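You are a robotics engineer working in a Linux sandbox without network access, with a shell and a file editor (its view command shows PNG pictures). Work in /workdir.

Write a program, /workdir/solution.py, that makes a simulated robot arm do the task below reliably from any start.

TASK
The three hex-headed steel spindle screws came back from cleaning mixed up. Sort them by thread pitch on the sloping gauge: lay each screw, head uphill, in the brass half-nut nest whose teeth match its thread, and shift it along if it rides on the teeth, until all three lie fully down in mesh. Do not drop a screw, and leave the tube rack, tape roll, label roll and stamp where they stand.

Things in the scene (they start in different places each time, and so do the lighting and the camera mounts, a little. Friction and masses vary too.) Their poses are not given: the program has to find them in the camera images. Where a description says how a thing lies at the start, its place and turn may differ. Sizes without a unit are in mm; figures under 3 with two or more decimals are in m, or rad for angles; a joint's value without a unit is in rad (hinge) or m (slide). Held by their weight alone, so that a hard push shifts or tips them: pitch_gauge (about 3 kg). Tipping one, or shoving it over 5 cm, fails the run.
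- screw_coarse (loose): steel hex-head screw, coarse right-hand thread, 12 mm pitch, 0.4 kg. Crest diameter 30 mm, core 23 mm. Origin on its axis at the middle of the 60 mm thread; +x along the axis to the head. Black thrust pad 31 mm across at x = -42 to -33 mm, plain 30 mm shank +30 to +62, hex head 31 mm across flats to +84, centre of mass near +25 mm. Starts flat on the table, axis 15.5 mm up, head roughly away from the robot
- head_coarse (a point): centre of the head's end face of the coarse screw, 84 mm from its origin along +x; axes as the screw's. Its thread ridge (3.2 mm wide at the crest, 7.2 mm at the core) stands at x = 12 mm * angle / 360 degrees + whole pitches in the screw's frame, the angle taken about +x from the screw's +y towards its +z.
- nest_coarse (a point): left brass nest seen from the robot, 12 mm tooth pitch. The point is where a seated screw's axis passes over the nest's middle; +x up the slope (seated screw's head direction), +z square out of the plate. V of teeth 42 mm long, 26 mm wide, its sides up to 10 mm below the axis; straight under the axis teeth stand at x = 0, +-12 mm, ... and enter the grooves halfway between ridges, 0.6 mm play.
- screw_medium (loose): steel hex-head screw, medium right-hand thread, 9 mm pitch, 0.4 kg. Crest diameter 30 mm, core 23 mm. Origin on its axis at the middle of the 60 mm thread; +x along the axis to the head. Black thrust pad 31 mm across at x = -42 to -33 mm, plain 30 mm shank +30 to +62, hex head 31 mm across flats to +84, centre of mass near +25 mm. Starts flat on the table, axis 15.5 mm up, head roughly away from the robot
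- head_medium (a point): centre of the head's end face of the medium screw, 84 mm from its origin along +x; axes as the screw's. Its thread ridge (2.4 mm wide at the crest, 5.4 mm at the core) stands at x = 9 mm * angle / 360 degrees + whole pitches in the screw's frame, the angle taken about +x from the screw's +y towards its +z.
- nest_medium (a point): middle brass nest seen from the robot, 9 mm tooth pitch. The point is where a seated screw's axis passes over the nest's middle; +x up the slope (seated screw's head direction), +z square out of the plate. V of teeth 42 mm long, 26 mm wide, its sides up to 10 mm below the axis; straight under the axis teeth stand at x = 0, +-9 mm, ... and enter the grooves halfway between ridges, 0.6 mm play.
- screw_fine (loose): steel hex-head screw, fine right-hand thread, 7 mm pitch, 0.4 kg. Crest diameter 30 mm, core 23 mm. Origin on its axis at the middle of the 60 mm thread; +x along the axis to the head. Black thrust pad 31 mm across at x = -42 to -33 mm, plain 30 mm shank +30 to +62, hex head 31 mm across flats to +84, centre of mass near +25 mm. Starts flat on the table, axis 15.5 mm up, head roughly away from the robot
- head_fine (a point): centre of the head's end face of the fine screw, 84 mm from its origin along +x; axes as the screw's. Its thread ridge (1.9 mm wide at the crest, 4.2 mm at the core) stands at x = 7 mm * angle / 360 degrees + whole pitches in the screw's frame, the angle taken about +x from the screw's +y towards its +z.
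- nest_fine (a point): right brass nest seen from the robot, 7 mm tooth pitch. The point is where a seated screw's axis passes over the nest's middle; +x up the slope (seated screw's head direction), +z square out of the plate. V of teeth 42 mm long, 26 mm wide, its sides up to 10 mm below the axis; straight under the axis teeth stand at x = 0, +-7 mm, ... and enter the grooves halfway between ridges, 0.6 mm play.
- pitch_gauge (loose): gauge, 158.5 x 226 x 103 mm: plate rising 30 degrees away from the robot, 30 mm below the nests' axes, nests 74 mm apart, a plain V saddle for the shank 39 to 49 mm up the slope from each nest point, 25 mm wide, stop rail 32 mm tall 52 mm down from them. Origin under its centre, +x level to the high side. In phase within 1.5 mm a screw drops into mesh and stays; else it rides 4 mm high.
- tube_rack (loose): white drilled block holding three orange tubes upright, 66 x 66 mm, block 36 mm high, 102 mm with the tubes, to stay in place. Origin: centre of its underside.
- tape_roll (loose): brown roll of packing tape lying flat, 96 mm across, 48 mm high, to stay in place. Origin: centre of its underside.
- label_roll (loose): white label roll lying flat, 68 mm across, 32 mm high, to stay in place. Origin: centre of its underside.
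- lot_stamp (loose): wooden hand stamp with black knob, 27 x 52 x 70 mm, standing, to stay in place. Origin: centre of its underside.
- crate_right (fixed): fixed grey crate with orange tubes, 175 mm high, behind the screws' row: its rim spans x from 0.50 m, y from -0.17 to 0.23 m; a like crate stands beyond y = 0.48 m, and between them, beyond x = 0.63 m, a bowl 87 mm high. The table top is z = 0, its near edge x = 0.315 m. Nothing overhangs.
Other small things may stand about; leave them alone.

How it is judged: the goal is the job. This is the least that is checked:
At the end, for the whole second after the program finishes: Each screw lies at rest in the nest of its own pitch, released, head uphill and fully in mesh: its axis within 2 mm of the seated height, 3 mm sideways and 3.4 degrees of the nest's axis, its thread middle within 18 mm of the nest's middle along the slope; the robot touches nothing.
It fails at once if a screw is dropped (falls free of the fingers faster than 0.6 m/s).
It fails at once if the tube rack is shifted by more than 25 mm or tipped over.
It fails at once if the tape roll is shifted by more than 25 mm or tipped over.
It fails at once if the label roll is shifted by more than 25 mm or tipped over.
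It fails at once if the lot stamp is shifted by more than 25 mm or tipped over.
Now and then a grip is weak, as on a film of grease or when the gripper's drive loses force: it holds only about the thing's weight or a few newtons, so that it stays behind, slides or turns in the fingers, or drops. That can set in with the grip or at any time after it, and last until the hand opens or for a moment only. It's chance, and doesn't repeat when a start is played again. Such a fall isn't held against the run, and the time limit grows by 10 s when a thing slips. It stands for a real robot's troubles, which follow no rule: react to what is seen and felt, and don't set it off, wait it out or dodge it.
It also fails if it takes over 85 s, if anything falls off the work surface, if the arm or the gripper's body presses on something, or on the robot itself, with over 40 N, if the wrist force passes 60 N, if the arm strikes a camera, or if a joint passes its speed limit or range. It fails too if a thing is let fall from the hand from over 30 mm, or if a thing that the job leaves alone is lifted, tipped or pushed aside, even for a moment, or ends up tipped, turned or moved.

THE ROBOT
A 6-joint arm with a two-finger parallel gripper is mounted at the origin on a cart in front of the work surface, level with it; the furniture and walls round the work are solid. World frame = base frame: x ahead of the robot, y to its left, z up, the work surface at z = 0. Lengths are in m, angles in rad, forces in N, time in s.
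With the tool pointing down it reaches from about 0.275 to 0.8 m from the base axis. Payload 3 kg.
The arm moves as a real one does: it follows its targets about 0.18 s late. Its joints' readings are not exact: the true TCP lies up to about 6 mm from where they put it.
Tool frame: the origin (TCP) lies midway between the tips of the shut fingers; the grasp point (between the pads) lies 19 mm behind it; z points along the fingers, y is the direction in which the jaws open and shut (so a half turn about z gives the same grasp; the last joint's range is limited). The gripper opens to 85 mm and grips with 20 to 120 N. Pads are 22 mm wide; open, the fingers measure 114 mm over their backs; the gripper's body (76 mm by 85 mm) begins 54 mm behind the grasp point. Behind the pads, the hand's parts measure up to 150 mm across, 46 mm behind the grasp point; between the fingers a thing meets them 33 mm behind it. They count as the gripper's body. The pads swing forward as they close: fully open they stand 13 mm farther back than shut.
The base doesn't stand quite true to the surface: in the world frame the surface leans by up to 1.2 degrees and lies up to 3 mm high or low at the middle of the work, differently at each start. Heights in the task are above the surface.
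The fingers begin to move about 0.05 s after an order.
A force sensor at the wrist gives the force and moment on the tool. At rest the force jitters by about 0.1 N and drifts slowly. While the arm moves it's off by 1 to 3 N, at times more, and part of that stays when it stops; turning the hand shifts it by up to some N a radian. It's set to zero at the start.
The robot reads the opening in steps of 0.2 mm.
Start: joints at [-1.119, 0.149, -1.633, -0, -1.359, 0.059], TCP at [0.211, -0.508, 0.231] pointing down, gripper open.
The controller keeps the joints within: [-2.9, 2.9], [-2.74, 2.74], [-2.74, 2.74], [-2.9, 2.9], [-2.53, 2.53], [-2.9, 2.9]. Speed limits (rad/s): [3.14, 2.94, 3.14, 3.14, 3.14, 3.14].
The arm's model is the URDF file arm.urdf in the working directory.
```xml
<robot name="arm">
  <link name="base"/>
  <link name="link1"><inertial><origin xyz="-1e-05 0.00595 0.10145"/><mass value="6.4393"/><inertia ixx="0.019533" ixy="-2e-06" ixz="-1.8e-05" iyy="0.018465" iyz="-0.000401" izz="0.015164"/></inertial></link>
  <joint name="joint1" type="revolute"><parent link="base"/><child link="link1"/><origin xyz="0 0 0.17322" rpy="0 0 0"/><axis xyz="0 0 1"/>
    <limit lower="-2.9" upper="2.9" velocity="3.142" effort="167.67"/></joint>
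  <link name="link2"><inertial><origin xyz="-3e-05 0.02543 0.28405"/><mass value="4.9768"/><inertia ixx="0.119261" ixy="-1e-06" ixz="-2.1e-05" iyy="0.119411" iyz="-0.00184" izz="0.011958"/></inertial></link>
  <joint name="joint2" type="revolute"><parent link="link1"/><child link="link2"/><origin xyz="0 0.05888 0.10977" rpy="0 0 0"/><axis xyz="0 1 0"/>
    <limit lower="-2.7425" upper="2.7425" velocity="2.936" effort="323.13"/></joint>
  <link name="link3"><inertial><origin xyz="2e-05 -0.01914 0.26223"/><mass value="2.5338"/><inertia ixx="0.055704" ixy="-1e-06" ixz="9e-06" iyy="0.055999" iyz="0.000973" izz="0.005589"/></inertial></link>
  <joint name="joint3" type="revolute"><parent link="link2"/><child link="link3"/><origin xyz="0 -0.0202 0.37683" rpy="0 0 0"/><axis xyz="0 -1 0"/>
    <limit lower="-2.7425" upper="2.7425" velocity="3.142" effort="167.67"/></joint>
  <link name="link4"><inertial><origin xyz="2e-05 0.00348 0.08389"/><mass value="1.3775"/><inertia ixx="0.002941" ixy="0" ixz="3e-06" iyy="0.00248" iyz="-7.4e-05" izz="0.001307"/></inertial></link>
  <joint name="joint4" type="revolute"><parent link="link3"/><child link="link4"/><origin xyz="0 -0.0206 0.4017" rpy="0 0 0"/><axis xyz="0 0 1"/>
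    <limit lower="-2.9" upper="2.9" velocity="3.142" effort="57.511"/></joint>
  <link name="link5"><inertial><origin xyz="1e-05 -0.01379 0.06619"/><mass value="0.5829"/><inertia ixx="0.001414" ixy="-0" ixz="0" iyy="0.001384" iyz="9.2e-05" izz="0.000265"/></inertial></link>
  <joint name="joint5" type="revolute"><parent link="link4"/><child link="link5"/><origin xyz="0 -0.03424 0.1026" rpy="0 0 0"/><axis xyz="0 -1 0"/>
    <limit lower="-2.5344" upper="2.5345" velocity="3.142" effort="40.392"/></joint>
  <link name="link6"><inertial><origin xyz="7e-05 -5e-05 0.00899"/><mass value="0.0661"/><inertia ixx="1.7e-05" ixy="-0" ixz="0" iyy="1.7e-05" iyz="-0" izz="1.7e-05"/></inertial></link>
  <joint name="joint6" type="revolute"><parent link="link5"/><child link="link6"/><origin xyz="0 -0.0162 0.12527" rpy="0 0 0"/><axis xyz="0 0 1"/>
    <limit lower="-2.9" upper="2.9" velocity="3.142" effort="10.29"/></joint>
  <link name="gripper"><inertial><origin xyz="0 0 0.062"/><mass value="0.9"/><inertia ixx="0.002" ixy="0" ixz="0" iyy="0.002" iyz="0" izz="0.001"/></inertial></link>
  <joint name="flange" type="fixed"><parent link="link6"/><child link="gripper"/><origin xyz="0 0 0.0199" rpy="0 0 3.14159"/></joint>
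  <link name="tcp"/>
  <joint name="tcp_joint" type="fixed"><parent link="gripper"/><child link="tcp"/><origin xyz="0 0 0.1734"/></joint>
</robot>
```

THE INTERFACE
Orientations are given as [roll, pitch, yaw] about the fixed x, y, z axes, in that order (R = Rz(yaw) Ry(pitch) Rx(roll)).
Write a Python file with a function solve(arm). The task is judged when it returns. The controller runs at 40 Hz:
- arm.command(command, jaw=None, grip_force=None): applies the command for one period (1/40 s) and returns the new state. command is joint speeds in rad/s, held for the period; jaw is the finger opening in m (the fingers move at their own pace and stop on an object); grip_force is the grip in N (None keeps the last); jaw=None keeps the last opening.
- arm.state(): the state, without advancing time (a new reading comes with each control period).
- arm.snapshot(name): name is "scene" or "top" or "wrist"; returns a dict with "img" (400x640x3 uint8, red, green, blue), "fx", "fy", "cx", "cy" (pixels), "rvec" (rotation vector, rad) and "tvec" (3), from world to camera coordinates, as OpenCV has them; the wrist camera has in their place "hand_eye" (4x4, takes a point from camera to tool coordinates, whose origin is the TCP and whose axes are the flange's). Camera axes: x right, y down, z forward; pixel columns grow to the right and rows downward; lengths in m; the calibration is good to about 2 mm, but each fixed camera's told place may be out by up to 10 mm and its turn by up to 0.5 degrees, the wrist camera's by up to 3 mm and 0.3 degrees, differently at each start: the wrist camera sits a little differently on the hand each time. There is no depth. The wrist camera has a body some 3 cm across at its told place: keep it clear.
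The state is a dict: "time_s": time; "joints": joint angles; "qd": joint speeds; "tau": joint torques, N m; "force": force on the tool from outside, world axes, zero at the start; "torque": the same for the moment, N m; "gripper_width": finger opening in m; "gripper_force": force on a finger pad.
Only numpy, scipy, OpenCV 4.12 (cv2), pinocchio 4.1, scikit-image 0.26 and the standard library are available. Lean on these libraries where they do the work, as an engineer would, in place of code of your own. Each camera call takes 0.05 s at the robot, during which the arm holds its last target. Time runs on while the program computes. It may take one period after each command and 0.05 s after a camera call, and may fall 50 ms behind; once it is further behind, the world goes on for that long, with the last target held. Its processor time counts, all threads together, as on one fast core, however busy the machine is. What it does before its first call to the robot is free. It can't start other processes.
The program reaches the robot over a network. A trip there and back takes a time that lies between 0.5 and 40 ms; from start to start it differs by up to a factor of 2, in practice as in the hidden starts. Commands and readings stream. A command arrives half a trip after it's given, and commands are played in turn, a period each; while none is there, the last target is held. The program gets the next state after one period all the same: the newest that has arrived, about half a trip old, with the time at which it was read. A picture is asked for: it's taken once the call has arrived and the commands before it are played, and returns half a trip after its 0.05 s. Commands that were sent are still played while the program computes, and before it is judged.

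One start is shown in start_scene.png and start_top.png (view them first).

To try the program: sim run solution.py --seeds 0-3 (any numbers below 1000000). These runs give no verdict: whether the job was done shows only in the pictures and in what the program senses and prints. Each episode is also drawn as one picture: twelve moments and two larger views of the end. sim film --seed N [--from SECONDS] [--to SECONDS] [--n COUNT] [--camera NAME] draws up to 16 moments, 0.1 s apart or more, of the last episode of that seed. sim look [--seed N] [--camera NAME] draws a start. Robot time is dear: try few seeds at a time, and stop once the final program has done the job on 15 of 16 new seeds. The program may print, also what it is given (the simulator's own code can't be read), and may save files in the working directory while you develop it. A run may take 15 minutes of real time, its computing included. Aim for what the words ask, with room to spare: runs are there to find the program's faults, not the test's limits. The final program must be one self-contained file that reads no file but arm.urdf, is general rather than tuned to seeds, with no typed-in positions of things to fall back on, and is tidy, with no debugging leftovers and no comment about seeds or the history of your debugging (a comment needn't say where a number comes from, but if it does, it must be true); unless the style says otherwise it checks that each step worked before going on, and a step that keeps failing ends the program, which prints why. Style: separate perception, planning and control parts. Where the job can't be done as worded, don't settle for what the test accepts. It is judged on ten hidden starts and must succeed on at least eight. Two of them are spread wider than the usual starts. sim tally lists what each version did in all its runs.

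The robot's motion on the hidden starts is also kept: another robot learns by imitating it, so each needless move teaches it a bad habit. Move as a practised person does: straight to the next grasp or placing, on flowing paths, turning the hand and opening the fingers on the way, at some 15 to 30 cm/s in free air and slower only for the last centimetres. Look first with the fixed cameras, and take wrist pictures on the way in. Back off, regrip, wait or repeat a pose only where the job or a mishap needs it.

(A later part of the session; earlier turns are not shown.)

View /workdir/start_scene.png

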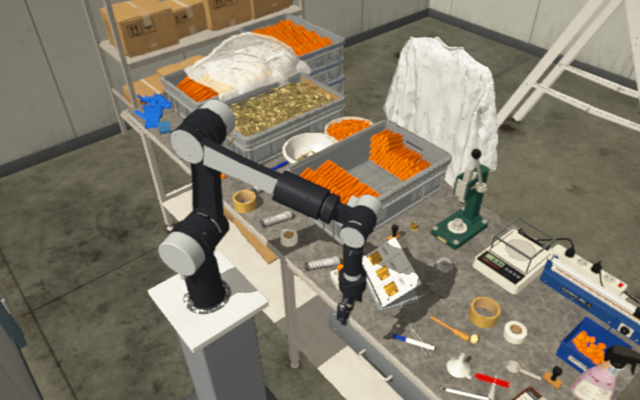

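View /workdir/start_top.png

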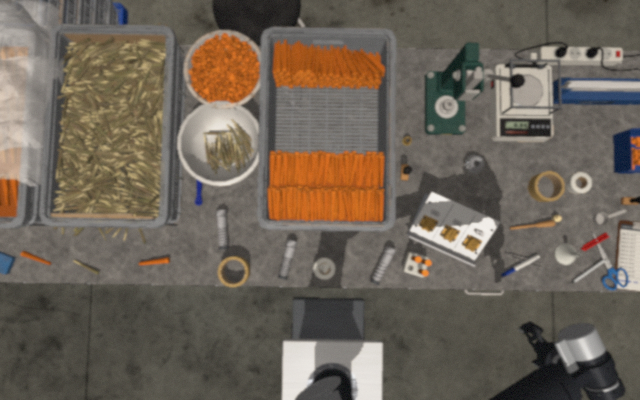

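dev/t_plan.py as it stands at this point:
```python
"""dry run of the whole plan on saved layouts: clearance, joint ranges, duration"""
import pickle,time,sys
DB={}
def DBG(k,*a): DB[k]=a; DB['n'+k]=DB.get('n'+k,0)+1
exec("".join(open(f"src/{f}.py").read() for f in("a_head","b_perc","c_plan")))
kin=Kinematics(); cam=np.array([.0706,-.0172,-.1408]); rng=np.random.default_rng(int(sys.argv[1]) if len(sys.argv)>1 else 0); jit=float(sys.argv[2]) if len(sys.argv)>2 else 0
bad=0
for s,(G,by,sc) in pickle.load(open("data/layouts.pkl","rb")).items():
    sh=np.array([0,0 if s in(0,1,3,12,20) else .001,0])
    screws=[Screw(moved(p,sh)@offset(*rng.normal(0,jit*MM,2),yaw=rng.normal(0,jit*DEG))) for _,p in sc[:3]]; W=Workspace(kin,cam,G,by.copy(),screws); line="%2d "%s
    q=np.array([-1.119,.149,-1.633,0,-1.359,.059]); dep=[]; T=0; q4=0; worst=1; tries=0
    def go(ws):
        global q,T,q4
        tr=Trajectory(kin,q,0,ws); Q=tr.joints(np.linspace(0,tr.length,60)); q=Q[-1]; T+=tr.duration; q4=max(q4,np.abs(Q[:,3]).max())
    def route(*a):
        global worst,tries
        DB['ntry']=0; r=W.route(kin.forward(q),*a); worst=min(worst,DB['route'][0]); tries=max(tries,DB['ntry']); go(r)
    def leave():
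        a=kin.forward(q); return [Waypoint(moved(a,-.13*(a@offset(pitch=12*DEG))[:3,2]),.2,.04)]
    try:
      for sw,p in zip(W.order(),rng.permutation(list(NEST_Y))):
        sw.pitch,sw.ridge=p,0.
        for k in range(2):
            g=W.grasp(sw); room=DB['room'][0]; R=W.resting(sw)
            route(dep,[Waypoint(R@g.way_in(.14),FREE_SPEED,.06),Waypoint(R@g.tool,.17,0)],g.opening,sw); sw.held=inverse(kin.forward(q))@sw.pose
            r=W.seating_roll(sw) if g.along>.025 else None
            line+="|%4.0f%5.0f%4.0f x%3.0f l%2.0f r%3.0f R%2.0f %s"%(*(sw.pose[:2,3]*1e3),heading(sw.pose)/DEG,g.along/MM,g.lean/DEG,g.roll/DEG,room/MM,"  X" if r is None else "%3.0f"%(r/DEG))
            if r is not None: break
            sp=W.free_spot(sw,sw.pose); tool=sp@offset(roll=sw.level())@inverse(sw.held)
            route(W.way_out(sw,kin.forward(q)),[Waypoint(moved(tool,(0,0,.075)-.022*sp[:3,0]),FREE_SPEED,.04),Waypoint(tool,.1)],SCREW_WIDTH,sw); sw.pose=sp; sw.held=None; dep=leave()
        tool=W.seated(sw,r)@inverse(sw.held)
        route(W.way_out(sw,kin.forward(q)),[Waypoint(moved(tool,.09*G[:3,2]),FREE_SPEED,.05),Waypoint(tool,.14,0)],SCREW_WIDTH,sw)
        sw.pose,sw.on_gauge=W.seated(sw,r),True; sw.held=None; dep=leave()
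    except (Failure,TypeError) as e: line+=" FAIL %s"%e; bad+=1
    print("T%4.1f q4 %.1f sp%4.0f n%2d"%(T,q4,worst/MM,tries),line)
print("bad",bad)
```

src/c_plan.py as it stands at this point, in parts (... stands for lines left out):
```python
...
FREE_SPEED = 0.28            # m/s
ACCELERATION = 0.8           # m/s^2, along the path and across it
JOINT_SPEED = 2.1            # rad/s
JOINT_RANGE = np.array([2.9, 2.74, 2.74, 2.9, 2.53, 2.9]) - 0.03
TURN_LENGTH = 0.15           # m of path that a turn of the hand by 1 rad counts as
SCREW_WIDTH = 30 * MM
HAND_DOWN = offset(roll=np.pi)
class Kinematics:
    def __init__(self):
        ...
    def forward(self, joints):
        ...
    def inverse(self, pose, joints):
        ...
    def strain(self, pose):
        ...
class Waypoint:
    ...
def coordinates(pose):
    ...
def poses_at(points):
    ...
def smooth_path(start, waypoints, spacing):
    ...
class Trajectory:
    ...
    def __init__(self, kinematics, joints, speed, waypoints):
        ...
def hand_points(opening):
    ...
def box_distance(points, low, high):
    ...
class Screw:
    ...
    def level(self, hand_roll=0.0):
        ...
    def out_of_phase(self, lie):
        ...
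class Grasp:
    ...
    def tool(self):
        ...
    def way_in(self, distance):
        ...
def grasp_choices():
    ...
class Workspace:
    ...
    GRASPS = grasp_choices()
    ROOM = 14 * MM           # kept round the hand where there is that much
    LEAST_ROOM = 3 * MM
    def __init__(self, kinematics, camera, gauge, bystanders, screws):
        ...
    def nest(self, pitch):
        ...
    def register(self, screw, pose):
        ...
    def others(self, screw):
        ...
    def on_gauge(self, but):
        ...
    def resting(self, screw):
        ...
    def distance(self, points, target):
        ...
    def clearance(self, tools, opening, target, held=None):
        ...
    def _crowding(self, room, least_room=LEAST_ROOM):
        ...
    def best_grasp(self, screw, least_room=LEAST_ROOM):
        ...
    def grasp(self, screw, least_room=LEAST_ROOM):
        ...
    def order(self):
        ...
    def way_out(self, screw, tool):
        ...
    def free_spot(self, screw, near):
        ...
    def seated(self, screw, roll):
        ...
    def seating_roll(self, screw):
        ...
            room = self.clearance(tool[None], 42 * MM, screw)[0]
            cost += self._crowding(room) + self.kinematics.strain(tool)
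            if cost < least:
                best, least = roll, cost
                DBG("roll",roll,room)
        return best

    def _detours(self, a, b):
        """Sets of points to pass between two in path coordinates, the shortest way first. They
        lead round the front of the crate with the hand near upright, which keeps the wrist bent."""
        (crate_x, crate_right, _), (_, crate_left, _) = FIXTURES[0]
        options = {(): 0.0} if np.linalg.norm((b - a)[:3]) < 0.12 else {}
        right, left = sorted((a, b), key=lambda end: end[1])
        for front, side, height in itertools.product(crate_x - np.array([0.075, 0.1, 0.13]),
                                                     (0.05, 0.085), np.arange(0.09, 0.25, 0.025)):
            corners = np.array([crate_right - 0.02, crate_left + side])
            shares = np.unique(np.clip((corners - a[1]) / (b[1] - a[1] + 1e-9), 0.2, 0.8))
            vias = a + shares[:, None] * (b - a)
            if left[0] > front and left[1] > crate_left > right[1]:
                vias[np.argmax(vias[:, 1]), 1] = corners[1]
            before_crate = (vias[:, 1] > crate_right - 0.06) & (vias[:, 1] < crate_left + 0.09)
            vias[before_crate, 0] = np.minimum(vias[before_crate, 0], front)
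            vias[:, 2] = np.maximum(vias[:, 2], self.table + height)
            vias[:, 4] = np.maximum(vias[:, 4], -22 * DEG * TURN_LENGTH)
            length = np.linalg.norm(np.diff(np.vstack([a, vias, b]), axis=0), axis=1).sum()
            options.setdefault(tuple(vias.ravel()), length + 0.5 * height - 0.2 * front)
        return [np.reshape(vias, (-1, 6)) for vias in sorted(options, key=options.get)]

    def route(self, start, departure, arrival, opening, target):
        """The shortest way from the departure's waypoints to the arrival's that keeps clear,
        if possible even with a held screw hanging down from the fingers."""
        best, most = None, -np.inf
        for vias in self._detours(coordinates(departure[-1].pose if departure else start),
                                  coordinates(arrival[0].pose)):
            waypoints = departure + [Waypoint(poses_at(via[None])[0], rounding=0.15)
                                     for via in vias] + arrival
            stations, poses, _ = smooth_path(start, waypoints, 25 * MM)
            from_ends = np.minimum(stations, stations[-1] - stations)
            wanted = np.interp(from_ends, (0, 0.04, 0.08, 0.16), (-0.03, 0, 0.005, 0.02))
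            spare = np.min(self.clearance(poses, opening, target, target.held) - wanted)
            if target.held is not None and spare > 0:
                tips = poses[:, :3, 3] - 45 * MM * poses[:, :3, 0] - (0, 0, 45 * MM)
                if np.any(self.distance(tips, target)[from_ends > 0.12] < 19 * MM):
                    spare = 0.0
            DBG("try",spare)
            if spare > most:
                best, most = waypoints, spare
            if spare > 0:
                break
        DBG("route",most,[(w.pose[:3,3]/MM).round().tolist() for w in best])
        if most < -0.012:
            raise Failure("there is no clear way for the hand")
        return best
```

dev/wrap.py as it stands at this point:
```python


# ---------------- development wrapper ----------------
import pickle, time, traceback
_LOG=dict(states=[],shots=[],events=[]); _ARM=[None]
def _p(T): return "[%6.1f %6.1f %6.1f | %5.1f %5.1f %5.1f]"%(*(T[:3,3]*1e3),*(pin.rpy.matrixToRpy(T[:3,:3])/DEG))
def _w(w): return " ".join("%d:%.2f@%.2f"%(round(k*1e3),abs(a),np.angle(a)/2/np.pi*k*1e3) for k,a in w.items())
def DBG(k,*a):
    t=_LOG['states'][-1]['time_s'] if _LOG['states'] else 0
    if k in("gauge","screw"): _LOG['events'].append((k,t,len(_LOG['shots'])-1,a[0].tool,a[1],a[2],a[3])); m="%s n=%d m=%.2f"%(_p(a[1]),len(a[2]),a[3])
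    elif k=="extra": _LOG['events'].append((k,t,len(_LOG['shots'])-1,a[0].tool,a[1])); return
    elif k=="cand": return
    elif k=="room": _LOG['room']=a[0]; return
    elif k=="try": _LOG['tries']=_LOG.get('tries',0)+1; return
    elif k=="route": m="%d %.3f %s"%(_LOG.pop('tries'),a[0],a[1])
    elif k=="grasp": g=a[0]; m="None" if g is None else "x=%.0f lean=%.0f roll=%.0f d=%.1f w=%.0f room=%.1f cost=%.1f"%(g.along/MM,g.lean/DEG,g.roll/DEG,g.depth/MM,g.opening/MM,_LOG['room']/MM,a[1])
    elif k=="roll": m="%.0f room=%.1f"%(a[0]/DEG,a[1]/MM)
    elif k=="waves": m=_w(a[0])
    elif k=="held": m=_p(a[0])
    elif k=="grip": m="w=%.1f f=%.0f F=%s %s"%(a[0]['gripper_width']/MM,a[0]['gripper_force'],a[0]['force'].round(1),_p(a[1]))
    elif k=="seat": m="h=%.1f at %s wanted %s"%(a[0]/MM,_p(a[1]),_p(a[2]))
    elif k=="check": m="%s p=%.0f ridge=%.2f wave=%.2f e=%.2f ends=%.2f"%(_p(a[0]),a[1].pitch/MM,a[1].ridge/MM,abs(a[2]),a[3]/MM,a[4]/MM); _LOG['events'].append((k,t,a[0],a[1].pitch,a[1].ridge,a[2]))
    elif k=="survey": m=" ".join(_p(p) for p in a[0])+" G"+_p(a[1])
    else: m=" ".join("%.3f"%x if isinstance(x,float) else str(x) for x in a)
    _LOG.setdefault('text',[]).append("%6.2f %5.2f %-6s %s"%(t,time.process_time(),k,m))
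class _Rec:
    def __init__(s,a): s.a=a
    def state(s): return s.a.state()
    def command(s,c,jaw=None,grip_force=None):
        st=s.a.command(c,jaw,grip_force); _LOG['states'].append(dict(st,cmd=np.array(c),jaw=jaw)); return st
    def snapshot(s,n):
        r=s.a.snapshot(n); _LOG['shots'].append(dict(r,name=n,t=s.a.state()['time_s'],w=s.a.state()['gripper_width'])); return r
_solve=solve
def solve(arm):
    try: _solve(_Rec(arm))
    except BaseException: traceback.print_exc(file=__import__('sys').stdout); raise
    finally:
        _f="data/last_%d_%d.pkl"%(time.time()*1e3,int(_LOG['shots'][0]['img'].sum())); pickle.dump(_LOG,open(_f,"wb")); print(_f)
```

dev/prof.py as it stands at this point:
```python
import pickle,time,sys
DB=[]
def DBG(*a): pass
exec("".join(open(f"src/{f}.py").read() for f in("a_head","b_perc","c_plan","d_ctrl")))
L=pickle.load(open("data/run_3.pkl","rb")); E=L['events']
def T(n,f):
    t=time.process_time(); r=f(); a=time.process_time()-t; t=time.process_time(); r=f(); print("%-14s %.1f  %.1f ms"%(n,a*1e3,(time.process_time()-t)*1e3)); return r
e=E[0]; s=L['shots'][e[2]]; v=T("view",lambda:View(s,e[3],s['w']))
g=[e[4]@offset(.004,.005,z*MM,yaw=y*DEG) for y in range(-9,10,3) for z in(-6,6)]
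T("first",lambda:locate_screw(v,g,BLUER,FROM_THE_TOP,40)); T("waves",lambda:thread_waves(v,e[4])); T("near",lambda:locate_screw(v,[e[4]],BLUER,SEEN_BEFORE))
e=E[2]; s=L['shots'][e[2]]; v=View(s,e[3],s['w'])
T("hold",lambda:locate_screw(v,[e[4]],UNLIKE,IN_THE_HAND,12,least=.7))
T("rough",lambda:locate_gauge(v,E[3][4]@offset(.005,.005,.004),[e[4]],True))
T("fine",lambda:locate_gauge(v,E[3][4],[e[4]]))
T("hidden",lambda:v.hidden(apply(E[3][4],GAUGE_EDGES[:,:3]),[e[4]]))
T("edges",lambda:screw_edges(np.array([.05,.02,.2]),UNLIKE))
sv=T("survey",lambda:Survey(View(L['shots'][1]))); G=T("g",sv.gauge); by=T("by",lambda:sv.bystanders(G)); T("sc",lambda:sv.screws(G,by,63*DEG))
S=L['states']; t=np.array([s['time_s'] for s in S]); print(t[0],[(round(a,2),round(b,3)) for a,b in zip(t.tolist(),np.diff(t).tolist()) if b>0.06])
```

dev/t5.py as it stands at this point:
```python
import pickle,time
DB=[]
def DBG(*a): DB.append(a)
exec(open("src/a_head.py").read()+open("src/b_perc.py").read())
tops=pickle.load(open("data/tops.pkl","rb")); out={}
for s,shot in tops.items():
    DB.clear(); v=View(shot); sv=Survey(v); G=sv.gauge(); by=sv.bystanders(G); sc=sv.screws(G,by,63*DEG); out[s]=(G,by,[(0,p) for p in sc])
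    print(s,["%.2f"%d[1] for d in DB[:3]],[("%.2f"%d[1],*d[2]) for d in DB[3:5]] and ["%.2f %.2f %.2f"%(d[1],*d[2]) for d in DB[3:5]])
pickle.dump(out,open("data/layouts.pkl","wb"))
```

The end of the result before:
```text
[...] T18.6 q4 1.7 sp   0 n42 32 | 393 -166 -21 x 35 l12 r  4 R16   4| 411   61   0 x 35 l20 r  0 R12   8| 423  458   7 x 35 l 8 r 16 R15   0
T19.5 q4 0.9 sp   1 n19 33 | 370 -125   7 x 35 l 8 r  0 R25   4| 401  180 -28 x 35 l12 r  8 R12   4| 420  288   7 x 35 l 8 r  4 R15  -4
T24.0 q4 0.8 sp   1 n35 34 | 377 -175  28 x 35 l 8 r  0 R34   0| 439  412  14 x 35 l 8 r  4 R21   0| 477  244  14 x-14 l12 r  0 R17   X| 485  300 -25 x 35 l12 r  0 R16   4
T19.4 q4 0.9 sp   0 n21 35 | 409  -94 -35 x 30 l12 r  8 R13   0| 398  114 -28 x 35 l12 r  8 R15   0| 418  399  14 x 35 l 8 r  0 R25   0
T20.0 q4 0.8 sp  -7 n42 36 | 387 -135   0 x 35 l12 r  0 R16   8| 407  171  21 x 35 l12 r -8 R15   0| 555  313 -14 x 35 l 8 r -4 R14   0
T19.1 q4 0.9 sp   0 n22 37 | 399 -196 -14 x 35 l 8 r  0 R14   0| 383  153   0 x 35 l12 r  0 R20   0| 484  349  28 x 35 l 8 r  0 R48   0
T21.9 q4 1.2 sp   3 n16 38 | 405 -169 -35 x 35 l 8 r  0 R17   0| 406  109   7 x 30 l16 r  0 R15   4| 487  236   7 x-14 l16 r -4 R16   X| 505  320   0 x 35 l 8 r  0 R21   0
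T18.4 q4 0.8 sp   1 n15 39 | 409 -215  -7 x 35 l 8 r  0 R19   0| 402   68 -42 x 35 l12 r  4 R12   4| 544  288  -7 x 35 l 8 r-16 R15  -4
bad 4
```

```bash
cd /workdir; python - <<'E'
s=open('dev/t_plan.py').read()
s=s.replace("DB['ntry']=0; r=W.route(kin.forward(q),*a); worst","""DB['ntry']=0
        try: r=W.route(kin.forward(q),*a)
        finally:
            if DB['route'][0]<0 and len(sys.argv)>3:
                print("   from",kin.forward(q)[:3,3].round(3),"held",a[3].held is not None,DB['route'])
        worst""")
open('dev/t_plan.py','w').write(s)
E
python dev/t_plan.py 0 0 v | grep -A1 "from" | grep -v "^--" | cut -c1-260
```

```text
   from [ 0.596 -0.314  0.078] held False (np.float64(-0.01961322338892133), [[518.0, -237.0, 147.0], [368.0, -105.0, 240.0], [368.0, 280.0, 240.0], [403.0, 424.0, 135.0], [450.0, 466.0, 10.0]])
T 6.6 q4 1.7 sp   7 n13  0 | 403  132   0 x 30 l16 r  0 R15  -4 FAIL there is no clear way for the hand
   from [ 0.575 -0.322  0.08 ] held False (np.float64(-0.0031882689547410997), [[496.0, -251.0, 156.0], [398.0, -154.0, 240.0], [398.0, 315.0, 240.0], [410.0, 236.0, 129.0], [478.0, 254.0, 8.0]])
T19.2 q4 1.4 sp  -3 n42  2 | 425 -176 -28 x 35 l 8 r  0 R 9   4| 389  161 -14 x 35 l12 r  4 R14  -4| 448  243  21 x 30 l16 r -4 R12   4
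   from [ 0.433 -0.172  0.008] held True (np.float64(-0.0034043857131458733), [[433.0, -172.0, 83.0], [398.0, -206.0, 240.0], [488.0, -341.0, 159.0], [522.0, -369.0, 81.0]])
T20.2 q4 1.9 sp  -3 n41 11 | 400 -154 -28 x 35 l16 r  0 R12  -8| 380  223   7 x 35 l 8 r 12 R10   0| 430  443  -7 x 35 l 8 r  4 R21   4
   from [ 0.597 -0.296  0.08 ] held False (np.float64(-0.0183547397451329), [[521.0, -224.0, 156.0], [368.0, -101.0, 240.0], [368.0, 315.0, 240.0], [446.0, 391.0, 137.0], [492.0, 419.0, 8.0]])
T11.0 q4 1.3 sp   3 n11 15 | 378 -118  14 x 35 l 8 r  0 R16  -4| 406  133 -35 x 35 l12 r  8 R12  -4 FAIL there is no clear way for the hand
   from [ 0.582 -0.309  0.08 ] held False (np.float64(-0.008668062793365947), [[500.0, -242.0, 155.0], [368.0, -130.0, 190.0], [368.0, 280.0, 190.0], [515.0, 321.0, 135.0], [564.0, 288.0, 9.0]])
T20.3 q4 1.5 sp  -9 n36 16 | 396 -105   7 x 30 l12 r  0 R14   4| 419  169  49 x 35 l12 r -4 R14  -8| 528  294  -7 x 35 l 8 r-12 R13   0
   from [ 0.578 -0.296  0.078] held False (np.float64(-0.013323710364607826), [[500.0, -225.0, 154.0], [368.0, -141.0, 240.0], [368.0, 109.0, 240.0], [364.0, 193.0, 137.0], [412.0, 174.0, 8.0]])
T 5.1 q4 1.4 sp   1 n 7 18 | 398  -89   7 x 30 l12 r -4 R14  -4 FAIL there is no clear way for the hand
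   from [ 0.584 -0.288  0.08 ] held False (np.float64(-0.01696149482518794), [[502.0, -222.0, 156.0], [368.0, -91.0, 190.0], [368.0, 280.0, 190.0], [371.0, 432.0, 134.0], [431.0, 447.0, 8.0]])
T10.5 q4 1.4 sp   2 n10 19 | 380 -176 -35 x 35 l 8 r -8 R12  -4| 386  165 -14 x 35 l12 r  0 R14   0 FAIL there is no clear way for the hand
   from [ 0.597 -0.303  0.08 ] held False (np.float64(-0.011110990771689054), [[518.0, -233.0, 156.0], [368.0, -119.0, 240.0], [368.0, 280.0, 240.0], [477.0, 336.0, 137.0], [529.0, 330.0, 8.0]])
T19.1 q4 1.4 sp -11 n42 23 | 411 -195   0 x 41 l 3 r 12 R14   0| 396  121  14 x 35 l12 r  0 R13  -4| 493  334  -7 x 35 l 8 r  0 R32   4
   from [ 0.433 -0.195  0.008] held True (np.float64(-0.0019595495440787713), [[433.0, -195.0, 83.0], [443.0, -231.0, 240.0], [482.0, -376.0, 158.0], [517.0, -404.0, 80.0]])
   from [0.508 0.325 0.008] held True (np.float64(-0.003015777071878112), [[508.0, 325.0, 83.0], [368.0, 315.0, 215.0], [368.0, -144.0, 215.0], [574.0, -261.0, 158.0], [609.0, -289.0, 80.0]])
T19.6 q4 1.8 sp  -3 n42 28 | 401 -212  28 x 35 l 8 r -4 R14   4| 405  150   7 x 35 l16 r -4 R12  -8| 472  329  -7 x 35 l 8 r  0 R26   0
   from [0.59  0.304 0.008] held True (np.float64(-0.006643985977203775), [[564.0, 315.0, 77.0], [423.0, 315.0, 240.0], [423.0, -190.0, 240.0], [487.0, -353.0, 158.0], [527.0, -374.0, 80.0]])
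T20.0 q4 0.8 sp  -7 n42 36 | 387 -135   0 x 35 l12 r  0 R16   8| 407  171  21 x 35 l12 r -8 R15   0| 555  313 -14 x 35 l 8 r -4 R14   0
```

```bash
cd /workdir; cat > dev/ed.py <<'E'
def sub(s,a,b):
    assert s.count(a)==1,(s.count(a),a); return s.replace(a,b)
def between(s,a,b,new):
    i=s.index(a); j=s.index(b,i) if b else len(s); return s[:i]+new+s[j:]
E
python - <<'E'
exec(open('dev/ed.py').read())
s=open('src/c_plan.py').read()
s=between(s,'    def _detours(self',None,'''    def _detours(self, a, b):
        """(cost, points to pass) for ways between two points in path coordinates, cheapest first.
        They lead round the crate's front with the hand near upright, which keeps the wrist bent."""
        (crate_x, crate_right, _), (_, crate_left, _) = FIXTURES[0]
        options = {(): 0.0} if np.linalg.norm((b - a)[:3]) < 0.12 else {}
        right, left = sorted((a, b), key=lambda end: end[1])
        for front, side, height in itertools.product(crate_x - np.array([0.075, 0.1, 0.13]),
                                                     (0, 0.04), np.arange(0.09, 0.25, 0.03)):
            corners = np.array([crate_right - 0.02 - side, crate_left + 0.05 + side])
            shares = np.clip((corners - right[1]) / (left[1] - right[1] + 1e-9), 0.2, 0.8)
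            vias = right + shares[:, None] * (left - right)
            if right[0] > front and right[1] < crate_right < left[1]:
                vias[0, 1] = corners[0]
            if left[0] > front and left[1] > crate_left > right[1]:
                vias[1, 1] = corners[1]
            before_crate = (vias[:, 1] >= corners[0]) & (vias[:, 1] <= corners[1])
            vias[before_crate, 0] = np.minimum(vias[before_crate, 0], front)
            vias[:, 2] = np.maximum(vias[:, 2], self.table + height)
            vias[:, 4] = np.maximum(vias[:, 4], -22 * DEG * TURN_LENGTH)
            if abs(vias[1, 1] - vias[0, 1]) < 0.1:
                vias = vias.mean(0, keepdims=True)
            vias = vias if right is a else vias[::-1]
            length = np.linalg.norm(np.diff(np.vstack([a, vias, b]), axis=0), axis=1).sum()
            options.setdefault(tuple(vias.ravel()), length + 0.3 * height + 0.2 * (crate_x - front))
        return [(options[vias], np.reshape(vias, (-1, 6)))
                for vias in sorted(options, key=options.get)]

    def route(self, start, departure, arrival, opening, target):
        """A short way from the departure's waypoints to the arrival's that keeps clear, if
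        possible even with a held screw hanging down from the fingers."""
        best, least = None, np.inf
        for cost, vias in self._detours(coordinates(departure[-1].pose if departure else start),
                                        coordinates(arrival[0].pose)):
            if cost > least:
                break
            waypoints = departure + [Waypoint(poses_at(via[None])[0], rounding=0.15)
                                     for via in vias] + arrival
            stations, poses, _ = smooth_path(start, waypoints, 25 * MM)
            from_ends = np.minimum(stations, stations[-1] - stations)
            wanted = np.interp(from_ends, (0, 0.04, 0.08, 0.16), (-0.03, 0, 0.008, 0.024))
            room = self.clearance(poses, opening, target, target.held)
            DBG("try",cost)
            if np.any(room < np.minimum(wanted, 4 * MM)):
                continue
            cost += 12 * max(np.max(wanted - room), 0)
            if target.held is not None:
                tips = poses[:, :3, 3] - 45 * MM * poses[:, :3, 0] - (0, 0, 45 * MM)
                cost += 4 * np.max(19 * MM - self.distance(tips, target)[from_ends > 0.12], initial=0)
            if cost < least:
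                best, least = waypoints, cost
                DBG("spare",np.min(room-wanted))
        if best is None:
            raise Failure("there is no clear way for the hand")
        DBG("route",least,[(w.pose[:3,3]/MM).round().tolist() for w in best])
        return best


''')
open('src/c_plan.py','w').write(s)
s=open('dev/t_plan.py').read()
s=between(s,"DB['ntry']=0\n","; tries=max","""DB['ntry']=0; r=W.route(kin.forward(q),*a)
        if len(sys.argv)>3 and str(s) in sys.argv[3:]: print("   from",kin.forward(q)[:3,3].round(3),"held",a[3].held is not None,DB['route'][1],DB['spare'])
        worst=min(worst,DB['spare'][0])""")
open('dev/t_plan.py','w').write(s)
s=open('dev/wrap.py').read()
s=sub(s,'''m="%d %.3f %s"%(_LOG.pop('tries'),a[0],a[1])''','''m="%d %.3f %s"%(_LOG.pop('tries'),_LOG['spare'],a[1])
    elif k=="spare": _LOG['spare']=a[0]; return''')
open('dev/wrap.py','w').write(s)
E
python dev/t_plan.py 0 0 0 3 12| cut -c1-200; for k in 1 2 3; do python dev/t_plan.py $k 6 | grep -E "FAIL|bad|q4 2\.[3-9]"; done
```

```text
   from [ 0.211 -0.508  0.231] held False [[287.0, -190.0, 181.0], [334.0, 4.0, 150.0], [365.0, 132.0, 129.0], [435.0, 132.0, 8.0]] (np.float64(0.03930505718237419),)
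   from [0.435 0.132 0.008] held True [[415.0, 132.0, 80.0], [398.0, 49.0, 120.0], [398.0, -230.0, 141.0], [562.0, -285.0, 156.0], [596.0, -314.0, 78.0]] (np.float64(0.005010433176327791),)
T 6.5 q4 1.7 sp   5 n11  0 | 403  132   0 x 30 l16 r  0 R15  -4 FAIL there is no clear way for the hand
T19.9 q4 0.9 sp   5 n27  1 | 387 -169  -7 x 35 l12 r -4 R13   0| 391  211  21 x 35 l 8 r  0 R24   0| 535  276   0 x 35 l 3 r-20 R13   0
T18.4 q4 1.4 sp  -5 n27  2 | 425 -176 -28 x 35 l 8 r  0 R 9   4| 389  161 -14 x 35 l12 r  4 R14  -4| 448  243  21 x 30 l16 r -4 R12   4
   from [ 0.211 -0.508  0.231] held False [[342.0, -216.0, 153.0], [382.0, -126.0, 129.0], [429.0, -179.0, 8.0]] (np.float64(0.026175928891889414),)
   from [ 0.429 -0.179  0.008] held True [[417.0, -161.0, 80.0], [426.0, -196.0, 180.0], [477.0, -364.0, 156.0], [519.0, -381.0, 78.0]] (np.float64(0.005891839249266489),)
   from [ 0.519 -0.381  0.078] held False [[417.0, -338.0, 147.0], [408.0, -190.0, 143.0], [392.0, 78.0, 136.0], [385.0, 182.0, 134.0], [439.0, 211.0, 8.0]] (np.float64(0.01521383966492345),)
   from [0.439 0.211 0.008] held True [[426.0, 204.0, 81.0], [398.0, 76.0, 210.0], [398.0, -190.0, 210.0], [452.0, -433.0, 159.0], [493.0, -451.0, 81.0]] (np.float64(0.007023594377061671),)
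   from [ 0.493 -0.451  0.081] held False [[397.0, -409.0, 157.0], [393.0, -190.0, 152.0], [384.0, 270.0, 141.0], [381.0, 440.0, 137.0], [420.0, 475.0, 8.0]] (np.float64(0.02069306984910833),)
   from [0.42  0.475 0.008] held True [[420.0, 475.0, 83.0], [423.0, 280.0, 210.0], [423.0, -190.0, 210.0], [509.0, -296.0, 158.0], [551.0, -314.0, 80.0]] (np.float64(0.012513707670325204),)
T20.8 q4 1.1 sp   6 n27  3 | 405 -157 -42 x 30 l16 r -4 R10   0| 407  194  28 x 35 l12 r  0 R13   0| 393  451  42 x 35 l 8 r  0 R33   4
T19.6 q4 1.4 sp  -1 n13  4 | 405 -171 -28 x 35 l 8 r  4 R13   4| 389  179 -21 x 35 l12 r  0 R13  -8| 387  433   0 x 35 l 8 r  0 R20   0
T19.3 q4 1.1 sp  -3 n22  5 | 403 -120  14 x 30 l12 r -4 R14   8| 402  129 -14 x 35 l16 r  8 R14   4| 507  273   0 x 35 l 3 r-20 R12   0
T20.4 q4 0.5 sp   1 n31  6 | 389 -146  28 x 35 l 8 r  0 R22   0| 387  173  14 x 35 l 8 r -4 R14   0| 511  373   0 x 35 l 8 r  0 R38   4
T20.0 q4 1.2 sp  -5 n24  7 | 406  -56   7 x 30 l16 r  0 R14  12| 389  210  -7 x 35 l12 r  4 R12   8| 527  323  14 x 35 l 8 r  0 R22   4
T18.5 q4 1.2 sp   4 n20  8 | 386 -147 -28 x 35 l 8 r  4 R15   4| 403  105   0 x 30 l16 r  0 R15   0| 485  417   7 x 35 l 8 r 12 R12   0
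T21.0 q4 0.9 sp   5 n26  9 | 388  -38   7 x 35 l12 r  0 R18   0| 390  182  -7 x 35 l12 r  4 R13   4| 426  433  42 x 35 l12 r -4 R14   0
T21.2 q4 2.1 sp  -4 n22 10 | 380 -140   7 x 35 l 8 r  0 R15   0| 484  377  35 x 35 l 8 r  0 R21   4| 450  236  35 x 30 l20 r -8 R 8  -8
T 2.5 q4 0.1 sp  32 n 1 11 | 400 -154 -28 x 35 l16 r  0 R12  -8 FAIL there is no clear way for the hand
   from [ 0.211 -0.508  0.231] held False [[324.0, -176.0, 156.0], [358.0, -76.0, 134.0], [418.0, -91.0, 8.0]] (np.float64(0.03672560073164268),)
   from [ 0.418 -0.091  0.008] held True [[418.0, -91.0, 83.0], [423.0, -120.0, 98.0], [423.0, -230.0, 143.0], [535.0, -238.0, 159.0], [572.0, -264.0, 81.0]] (np.float64(0.0009323373550506782),)
   from [ 0.572 -0.264  0.081] held False [[468.0, -233.0, 153.0], [423.0, -190.0, 150.0], [423.0, 280.0, 140.0], [479.0, 315.0, 137.0], [526.0, 275.0, 12.0]] (np.float64(0.007972486464217636),)
   from [0.526 0.275 0.012] held True [[519.0, 300.0, 82.0], [423.0, 280.0, 210.0], [423.0, -190.0, 210.0], [489.0, -299.0, 161.0], [526.0, -325.0, 83.0]] (np.float64(-0.0036942650794280045),)
   from [ 0.526 -0.325  0.083] held False [[451.0, -272.0, 175.0], [423.0, -190.0, 167.0], [423.0, 280.0, 145.0], [521.0, 358.0, 137.0], [571.0, 345.0, 8.0]] (np.float64(0.021287251829785227),)
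   from [0.571 0.345 0.008] held True [[544.0, 352.0, 77.0], [423.0, 280.0, 240.0], [423.0, -190.0, 240.0], [449.0, -361.0, 158.0], [486.0, -387.0, 80.0]] (np.float64(-0.0018226673573290327),)
T20.6 q4 1.1 sp  -4 n35 12 | 382  -82 -14 x 35 l12 r  0 R18  17| 490  272   7 x 35 l 3 r-20 R11   0| 536  354 -14 x 35 l 8 r  0 R39   4
T19.7 q4 0.9 sp  -0 n30 13 | 376 -155  -7 x 35 l 8 r  0 R15   0| 385  156  35 x 35 l 8 r  0 R33   4| 506  366 -14 x 35 l 8 r  0 R42  -4
T19.0 q4 0.9 sp  -2 n23 14 | 381 -183 -49 x 35 l 8 r  0 R42   0| 389  115  14 x 35 l12 r  0 R20   0| 490  332 -21 x 35 l 8 r  0 R25   0
T10.9 q4 1.3 sp  -2 n14 15 | 378 -118  14 x 35 l 8 r  0 R16  -4| 406  133 -35 x 35 l12 r  8 R12  -4 FAIL there is no clear way for the hand
T19.9 q4 1.5 sp -13 n23 16 | 396 -105   7 x 30 l12 r  0 R14   4| 419  169  49 x 35 l12 r -4 R14  -8| 528  294  -7 x 35 l 8 r-12 R13   0
T19.4 q4 1.1 sp   1 n28 17 | 374 -116 -21 x 35 l 8 r  0 R18   0| 402   77 -35 x 35 l16 r  0 R11   4| 483  287  -7 x 35 l 8 r-16 R14   4
T 5.1 q4 1.4 sp   5 n11 18 | 398  -89   7 x 30 l12 r -4 R14  -4 FAIL there is no clear way for the hand
T10.5 q4 1.4 sp  -0 n12 19 | 380 -176 -35 x 35 l 8 r -8 R12  -4| 386  165 -14 x 35 l12 r  0 R14   0 FAIL there is no clear way for the hand
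T19.5 q4 0.7 sp   0 n16 20 | 393  -84 -28 x 35 l12 r  4 R15   0| 397  180   7 x 30 l12 r  0 R13   4| 532  265  28 x 35 l 3 r-20 R14   0
T18.9 q4 1.5 sp  -3 n28 21 | 407 -171  -7 x 30 l12 r 12 R13  -8| 400   88 -14 x 35 l16 r  4 R13   8| 553  272 -14 x 30 l 8 r-20 R 4   0
T20.7 q4 1.1 sp  -4 n26 22 | 377 -115  -7 x 35 l 8 r  0 R14   0| 425  238  35 x 35 l16 r  8 R11   4| 405  442  -7 x 35 l 8 r  0 R13   0
T10.7 q4 1.4 sp   4 n12 23 | 411 -195   0 x 41 l 3 r 12 R14   0| 396  121  14 x 35 l12 r  0 R13  -4 FAIL there is no clear way for the hand
T18.9 q4 1.2 sp   1 n22 24 | 386 -224   7 x 35 l 8 r  0 R19   4| 406  128 -14 x 30 l16 r  4 R12   4| 437  439 -21 x 35 l12 r  4 R12   0
T19.2 q4 0.8 sp  -2 n36 25 | 373  -99  21 x 35 l 8 r  0 R31   4| 399   27  14 x 35 l12 r -4 R12   0| 464  326   7 x 35 l 8 r  0 R31   0
T18.8 q4 1.1 sp  -1 n28 26 | 433 -160 -42 x 35 l12 r 12 R12   0| 404   57   7 x 35 l16 r -4 R12   0| 448  344  14 x 35 l 8 r  0 R41   0
T21.2 q4 1.1 sp  -1 n27 27 | 405  -12 -21 x 35 l16 r  8 R13   4| 375  205 -14 x 35 l 8 r  4 R16   4| 489  412 -14 x 35 l 8 r  8 R16  -4
T 2.6 q4 0.1 sp  29 n 1 28 | 401 -212  28 x 35 l 8 r -4 R14   4 FAIL there is no clear way for the hand
T19.7 q4 0.9 sp  -2 n34 29 | 395  -75   0 x 30 l12 r  0 R13   4| 379  130   7 x 35 l 8 r  0 R16   4| 530  274  -7 x 35 l 8 r-20 R 8  -4
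T19.1 q4 1.1 sp   1 n28 30 | 398 -153  21 x 35 l12 r  0 R15   0| 404   89   7 x 35 l16 r -4 R12   4| 477  355 -21 x 35 l 8 r  0 R49   0
T19.1 q4 0.8 sp  -2 n18 31 | 422   74  35 x 35 l12 r -8 R16   8| 491  370 -14 x 35 l 8 r  0 R40   0| 453 -182 -28 x 41 l 3 r 20 R 6   0
T18.6 q4 1.7 sp  -1 n30 32 | 393 -166 -21 x 35 l12 r  4 R16   4| 411   61   0 x 35 l20 r  0 R12   8| 423  458   7 x 35 l 8 r 16 R15   0
T19.1 q4 0.9 sp  -2 n26 33 | 370 -125   7 x 35 l 8 r  0 R25   4| 401  180 -28 x 35 l12 r  8 R12   4| 420  288   7 x 35 l 8 r  4 R15  -4
T24.0 q4 0.8 sp   0 n26 34 | 377 -175  28 x 35 l 8 r  0 R34   0| 439  412  14 x 35 l 8 r  4 R21   0| 477  244  14 x-14 l12 r  0 R17   X| 485  300 -25 x 35 l12 r  0 R16   4
T19.5 q4 0.9 sp  -2 n33 35 | 409  -94 -35 x 30 l12 r  8 R13   0| 398  114 -28 x 35 l12 r  8 R15   0| 418  399  14 x 35 l 8 r  0 R25   0
T15.8 q4 0.8 sp   3 n32 36 | 387 -135   0 x 35 l12 r  0 R16   8| 407  171  21 x 35 l12 r -8 R15   0| 555  313 -14 x 35 l 8 r -4 R14   0 FAIL there is no clear way for the hand
T19.3 q4 0.9 sp   2 n32 37 | 399 -196 -14 x 35 l 8 r  0 R14   0| 383  153   0 x 35 l12 r  0 R20   0| 484  349  28 x 35 l 8 r  0 R48   0
T21.8 q4 1.2 sp   2 n15 38 | 405 -169 -35 x 35 l 8 r  0 R17   0| 406  109   7 x 30 l16 r  0 R15   4| 487  236   7 x-14 l16 r -4 R16   X| 505  320   0 x 35 l 8 r  0 R21   0
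T18.2 q4 0.8 sp  -1 n11 39 | 409 -215  -7 x 35 l 8 r  0 R19   0| 402   68 -42 x 35 l12 r  4 R12   4| 544  288  -7 x 35 l 8 r-16 R15  -4
bad 8
T 4.5 q4 1.8 sp   5 n 7 11 | 401 -149 -28 x 35 l16 r  4 R16  -4 FAIL there is no clear way for the hand
T11.2 q4 0.9 sp   0 n28 13 | 371 -145  -7 x 35 l 8 r  0 R20   4| 380  152  28 x 35 l 8 r  0 R31  -4 FAIL there is no clear way for the hand
T 4.6 q4 1.8 sp   1 n 9 23 | 399 -192   2 x 35 l16 r  0 R14  -4 FAIL there is no clear way for the hand
T11.2 q4 1.4 sp  -2 n21 28 | 401 -221  27 x 35 l12 r  0 R17  -4| 399  151   8 x 30 l12 r -4 R13   0 FAIL there is no clear way for the hand
T 4.9 q4 2.0 sp  -1 n 6 29 | 396  -73  -5 x 35 l16 r  0 R16  -8 FAIL there is no clear way for the hand
T 2.7 q4 0.2 sp  41 n 2 36 | 390 -131  13 x 35 l12 r  0 R18   4 FAIL there is no clear way for the hand
bad 6
T 6.5 q4 1.7 sp   5 n11  0 | 404  129  -2 x 30 l16 r  0 R13  -4 FAIL there is no clear way for the hand
T 8.4 q4 0.4 sp  11 n20 11 | 396 -150 -40 x 35 l 8 r  0 R14   4| 389  229   7 x 35 l12 r 16 R12  -8 FAIL there is no clear way for the hand
T11.3 q4 0.9 sp  -0 n26 13 | 379 -161 -12 x 35 l12 r  0 R13   8| 375  164  35 x 35 l 8 r  0 R29  -4 FAIL there is no clear way for the hand
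T 5.2 q4 1.4 sp   6 n11 18 | 395  -80  11 x 35 l12 r -4 R14  -4 FAIL there is no clear way for the hand
T14.8 q4 1.9 sp   1 n16 21 | 415 -164 -15 x 35 l 3 r 12 R11   0| 402   89 -20 x 35 l16 r  4 R12  -8| 567  273 -17 x 30 l 8 r-20 R 4   0 FAIL there is no clear way for the hand
T11.1 q4 1.9 sp   0 n17 28 | 398 -220  31 x 35 l 8 r  0 R16  -4| 401  146  -5 x 35 l16 r  4 R12   0 FAIL there is no clear way for the hand
T 4.9 q4 2.0 sp  -1 n 5 29 | 395  -73  -7 x 35 l16 r  0 R16  -8 FAIL there is no clear way for the hand
T 4.8 q4 1.4 sp   3 n12 33 | 382 -125   1 x 35 l12 r  0 R21  -8 FAIL there is no clear way for the hand
T 2.5 q4 0.3 sp  36 n 2 36 | 393 -147 -13 x 35 l12 r  8 R13   4 FAIL there is no clear way for the hand
bad 9
T11.1 q4 1.8 sp   2 n 7  2 | 425 -173 -16 x 35 l 3 r  8 R 9   0| 399  162 -17 x 35 l16 r  4 R15  -8 FAIL there is no clear way for the hand
T 4.6 q4 1.8 sp   2 n13  4 | 410 -172 -21 x 35 l16 r  4 R12  -4 FAIL there is no clear way for the hand
T 5.0 q4 0.9 sp   2 n20  5 | 387 -120  17 x 35 l 8 r  0 R14  -4 FAIL there is no clear way for the hand
T15.7 q4 1.4 sp  -9 n27 11 | 388 -150 -32 x 35 l 8 r  4 R15   4| 387  216   1 x 35 l12 r  4 R12  -4| 431  429   0 x 35 l 8 r  0 R15  -4 FAIL there is no clear way for the hand
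T11.9 q4 1.4 sp   1 n34 18 | 395  -88  11 x 35 l12 r -4 R14   8| 386  180 -15 x 35 l12 r  0 R14  -4 FAIL there is no clear way for the hand
T 4.4 q4 1.4 sp   9 n13 19 | 389 -181 -34 x 35 l12 r -8 R13   0 FAIL there is no clear way for the hand
T10.2 q4 1.8 sp   2 n13 21 | 402 -171 -20 x 35 l 8 r  8 R18  -4| 400   87 -15 x 35 l16 r  4 R13  -4 FAIL there is no clear way for the hand
T15.2 q4 1.2 sp   5 n36 25 | 383  -96  21 x 35 l 8 r  0 R21   0| 399   31   7 x 35 l16 r  0 R16   8| 459  321  10 x 35 l 8 r  0 R28   0 FAIL there is no clear way for the hand
T 4.8 q4 1.3 sp  -0 n13 28 | 398 -212  19 x 35 l12 r  0 R15   0 FAIL there is no clear way for the hand
T11.3 q4 1.4 sp  -2 n23 33 | 367 -132  16 x 35 l 8 r  0 R34   4| 405  173 -46 x 35 l12 r  4 R16  -8 FAIL there is no clear way for the hand
T 2.6 q4 0.1 sp  34 n 2 36 | 380 -132   1 x 35 l 8 r  0 R13   0 FAIL there is no clear way for the hand
T10.3 q4 1.5 sp   0 n 5 39 | 405 -223  -8 x 35 l 8 r -4 R19   0| 403   78 -41 x 35 l12 r  4 R14  -8 FAIL there is no clear way for the hand
bad 12
```

```bash
cd /workdir; cat > dev/t17.py <<'E'
src=open('dev/t_plan.py').read()
src=src.replace("DB['ntry']=0; r=W.route(kin.forward(q),*a)","""DB['ntry']=0
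        try: r=W.route(kin.forward(q),*a)
        except Failure:
            dep,arr,op,t=a; st=kin.forward(q); best=None
            for c,vias in W._detours(coordinates(dep[-1].pose),coordinates(arr[0].pose)):
                ws=dep+[Waypoint(poses_at(v[None])[0],rounding=.15) for v in vias]+arr; S,P,_=smooth_path(st,ws,.025); room=W.clearance(P,op,t,t.held)
                if best is None or room.min()>best[0]: best=(room.min(),ws,P,room)
            m,ws,P,room=best; i=room.argmin(); B=np.vstack([hand_points(op),cam]); d=W.distance(apply(P[i],B),t); j=d.argmin()
            print("  ",s,"held",t.held is not None,[(w.pose[:3,3]*1e3).round().tolist() for w in ws],"\\n     ",(room[:12]*1e3).round(),"at",i,(P[i][:3,3]*1e3).round(),"pt",(B[j]*1e3).round(),(apply(P[i],B[j])*1e3).round(),"d",round(d[j]*1e3), "rack",(W.bystanders[3,:2]*1e3).round())
            raise""").replace('print("T%4.1f','0 and print("T%4.1f')
exec(src)
E
python dev/t17.py
```

```text
   0 held False [[518.0, -237.0, 147.0], [423.0, -230.0, 240.0], [423.0, 292.0, 240.0], [403.0, 424.0, 135.0], [450.0, 466.0, 10.0]] 
      [ 5.  9.  2.  3.  0. -2. 15. 28. 43. 57. 68. 77.] at 5 [ 516. -242.  149.] pt [-14. -56. -53.] [ 518. -168.  173.] d -2 rack [ 380. -300.]
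   11 held True [[433.0, -172.0, 83.0], [437.0, -218.0, 120.0], [488.0, -341.0, 159.0], [522.0, -369.0, 81.0]] 
      [12. 16. 24. 25. 17. 12. 10.  4.  5.  5. -2.  4.] at 13 [ 522. -369.   81.] pt [-11. -22.  -1.] [ 531. -348.   71.] d 17 rack [ 412. -268.]
   15 held False [[521.0, -224.0, 156.0], [398.0, -230.0, 152.0], [398.0, 320.0, 150.0], [446.0, 391.0, 137.0], [492.0, 419.0, 8.0]] 
      [ 5.  4. -1. -4. -4.  3.  9. 24. 38. 52. 62. 70.] at 3 [ 552. -253.  125.] pt [-14. -62. -80.] [ 547. -162.  171.] d -4 rack [ 368. -304.]
   18 held False [[500.0, -225.0, 154.0], [398.0, -230.0, 210.0], [391.0, 109.0, 210.0], [364.0, 193.0, 137.0], [412.0, 174.0, 8.0]] 
      [ 5.  3. -2. -5. -5.  8. 21. 39. 57. 66. 75. 81.] at 3 [ 531. -252.  124.] pt [-14. -62. -80.] [ 523. -161.  170.] d -5 rack [ 372. -284.]
   19 held False [[502.0, -222.0, 156.0], [398.0, -230.0, 240.0], [398.0, 302.0, 240.0], [371.0, 432.0, 134.0], [431.0, 447.0, 8.0]] 
      [ 5.  0.  3.  1. -4.  7. 17. 37. 58. 74. 86. 96.] at 4 [ 518. -236.  141.] pt [-14. -56. -53.] [ 517. -164.  171.] d -4 rack [ 368. -284.]
   23 held False [[518.0, -233.0, 156.0], [423.0, -230.0, 152.0], [423.0, 320.0, 150.0], [477.0, 336.0, 137.0], [529.0, 330.0, 8.0]] 
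      [ 5. 10. -0. -0.  4.  4. 13. 30. 34. 38. 45. 49.] at 2 [ 566. -275.  110.] pt [ -14.  -69. -105.] [ 549. -167.  175.] d 0 rack [ 392. -308.]
   28 held True [[433.0, -195.0, 83.0], [443.0, -231.0, 120.0], [482.0, -376.0, 158.0], [517.0, -404.0, 80.0]] 
      [14. 15. 28. 16. 20. 26. 19. 12.  6.  4.  5.  6.] at 16 [ 517. -404.   80.] pt [-11.  22.  -1.] [ 496. -416.   73.] d 20 rack [ 392. -324.]
   36 held True [[564.0, 315.0, 77.0], [423.0, 280.0, 93.0], [423.0, -190.0, 138.0], [487.0, -353.0, 158.0], [527.0, -374.0, 80.0]] 
      [-18.  -9.   4.  22.  23.  22.  24.  16.   2.   8.  14.  17.] at 0 [590. 304.   8.] pt [  14.   69. -105.] [574. 244. 118.] d 14 rack [ 408. -296.]
bad 8
```

```bash
cd /workdir; cat > dev/t18.py <<'E'
import pickle,time,sys
def DBG(k,*a): pass
exec("".join(open(f"src/{f}.py").read() for f in("a_head","b_perc","c_plan")))
kin=Kinematics(); cam=np.array([.0706,-.0172,-.1408]); LL=pickle.load(open("data/layouts.pkl","rb"))
for s in (0,18,19,12,5,7):
  G,by,sc=LL[s]; W=Workspace(kin,cam,G,by,[]); print(s,G[:3,3].round(3),round(heading(G)/DEG))
  for lean in(8,12,16,20):
    sw=Screw(np.eye(4),pitch=12*MM,ridge=0.); sw.held=inverse(Grasp(.035,lean*DEG,0,.008,.046).tool); o="  lean %2d"%lean
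    for r in(-8,-4,0,4,8,12,17):
        t=W.seated(sw,r*DEG)@inverse(sw.held); az=np.arctan2(t[1,3],t[0,3]); q=kin.inverse(t,np.array([az,0,-2,0,-1,0]))
        back=-(t@offset(pitch=12*DEG))[:3,2]; way=np.array([moved(t,back*d) for d in(0,.03,.06,.09,.12)])
        c=W.clearance(way,.044,sw)*1e3
        o+=" |%3d R%3.0f/%3.0f s%5.2f v%5.2f"%(r,c[0],c.min(),q[4]*np.sin(q[3]),q[4]*np.cos(q[3]))
    print(o)
E
python dev/t18.py
```

```text
0 [ 0.527 -0.351  0.07 ] -40
  lean  8 | -8 R 19/  7 s 0.38 v-0.22 | -4 R 21/ 15 s 0.29 v-0.20 |  0 R 23/ 22 s 0.21 v-0.18 |  4 R 21/ 21 s 0.12 v-0.17 |  8 R 19/ 19 s 0.04 v-0.18 | 12 R 17/ 17 s-0.06 v-0.21 | 17 R 15/ 15 s-0.19 v-0.22
  lean 12 | -8 R 18/ -1 s 0.39 v-0.10 | -4 R 20/  6 s 0.30 v-0.07 |  0 R 22/ 13 s 0.20 v-0.05 |  4 R 20/ 20 s 0.10 v-0.02 |  8 R 18/ 18 s 0.02 v-0.01 | 12 R 16/ 16 s-0.04 v-0.11 | 17 R 14/ 14 s-0.19 v-0.13
Traceback (most recent call last):
  File "/workdir/dev/t18.py", line 10, in <module>
    t=W.seated(sw,r*DEG)@inverse(sw.held); az=np.arctan2(t[1,3],t[0,3]); q=kin.inverse(t,np.array([az,0,-2,0,-1,0]))
                                                                           ~~~~~~~~~~~^^^^^^^^^^^^^^^^^^^^^^^^^^^^^^
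  File "<string>", line 645, in inverse
Failure: the arm cannot reach [ 0.601 -0.316  0.081]
```

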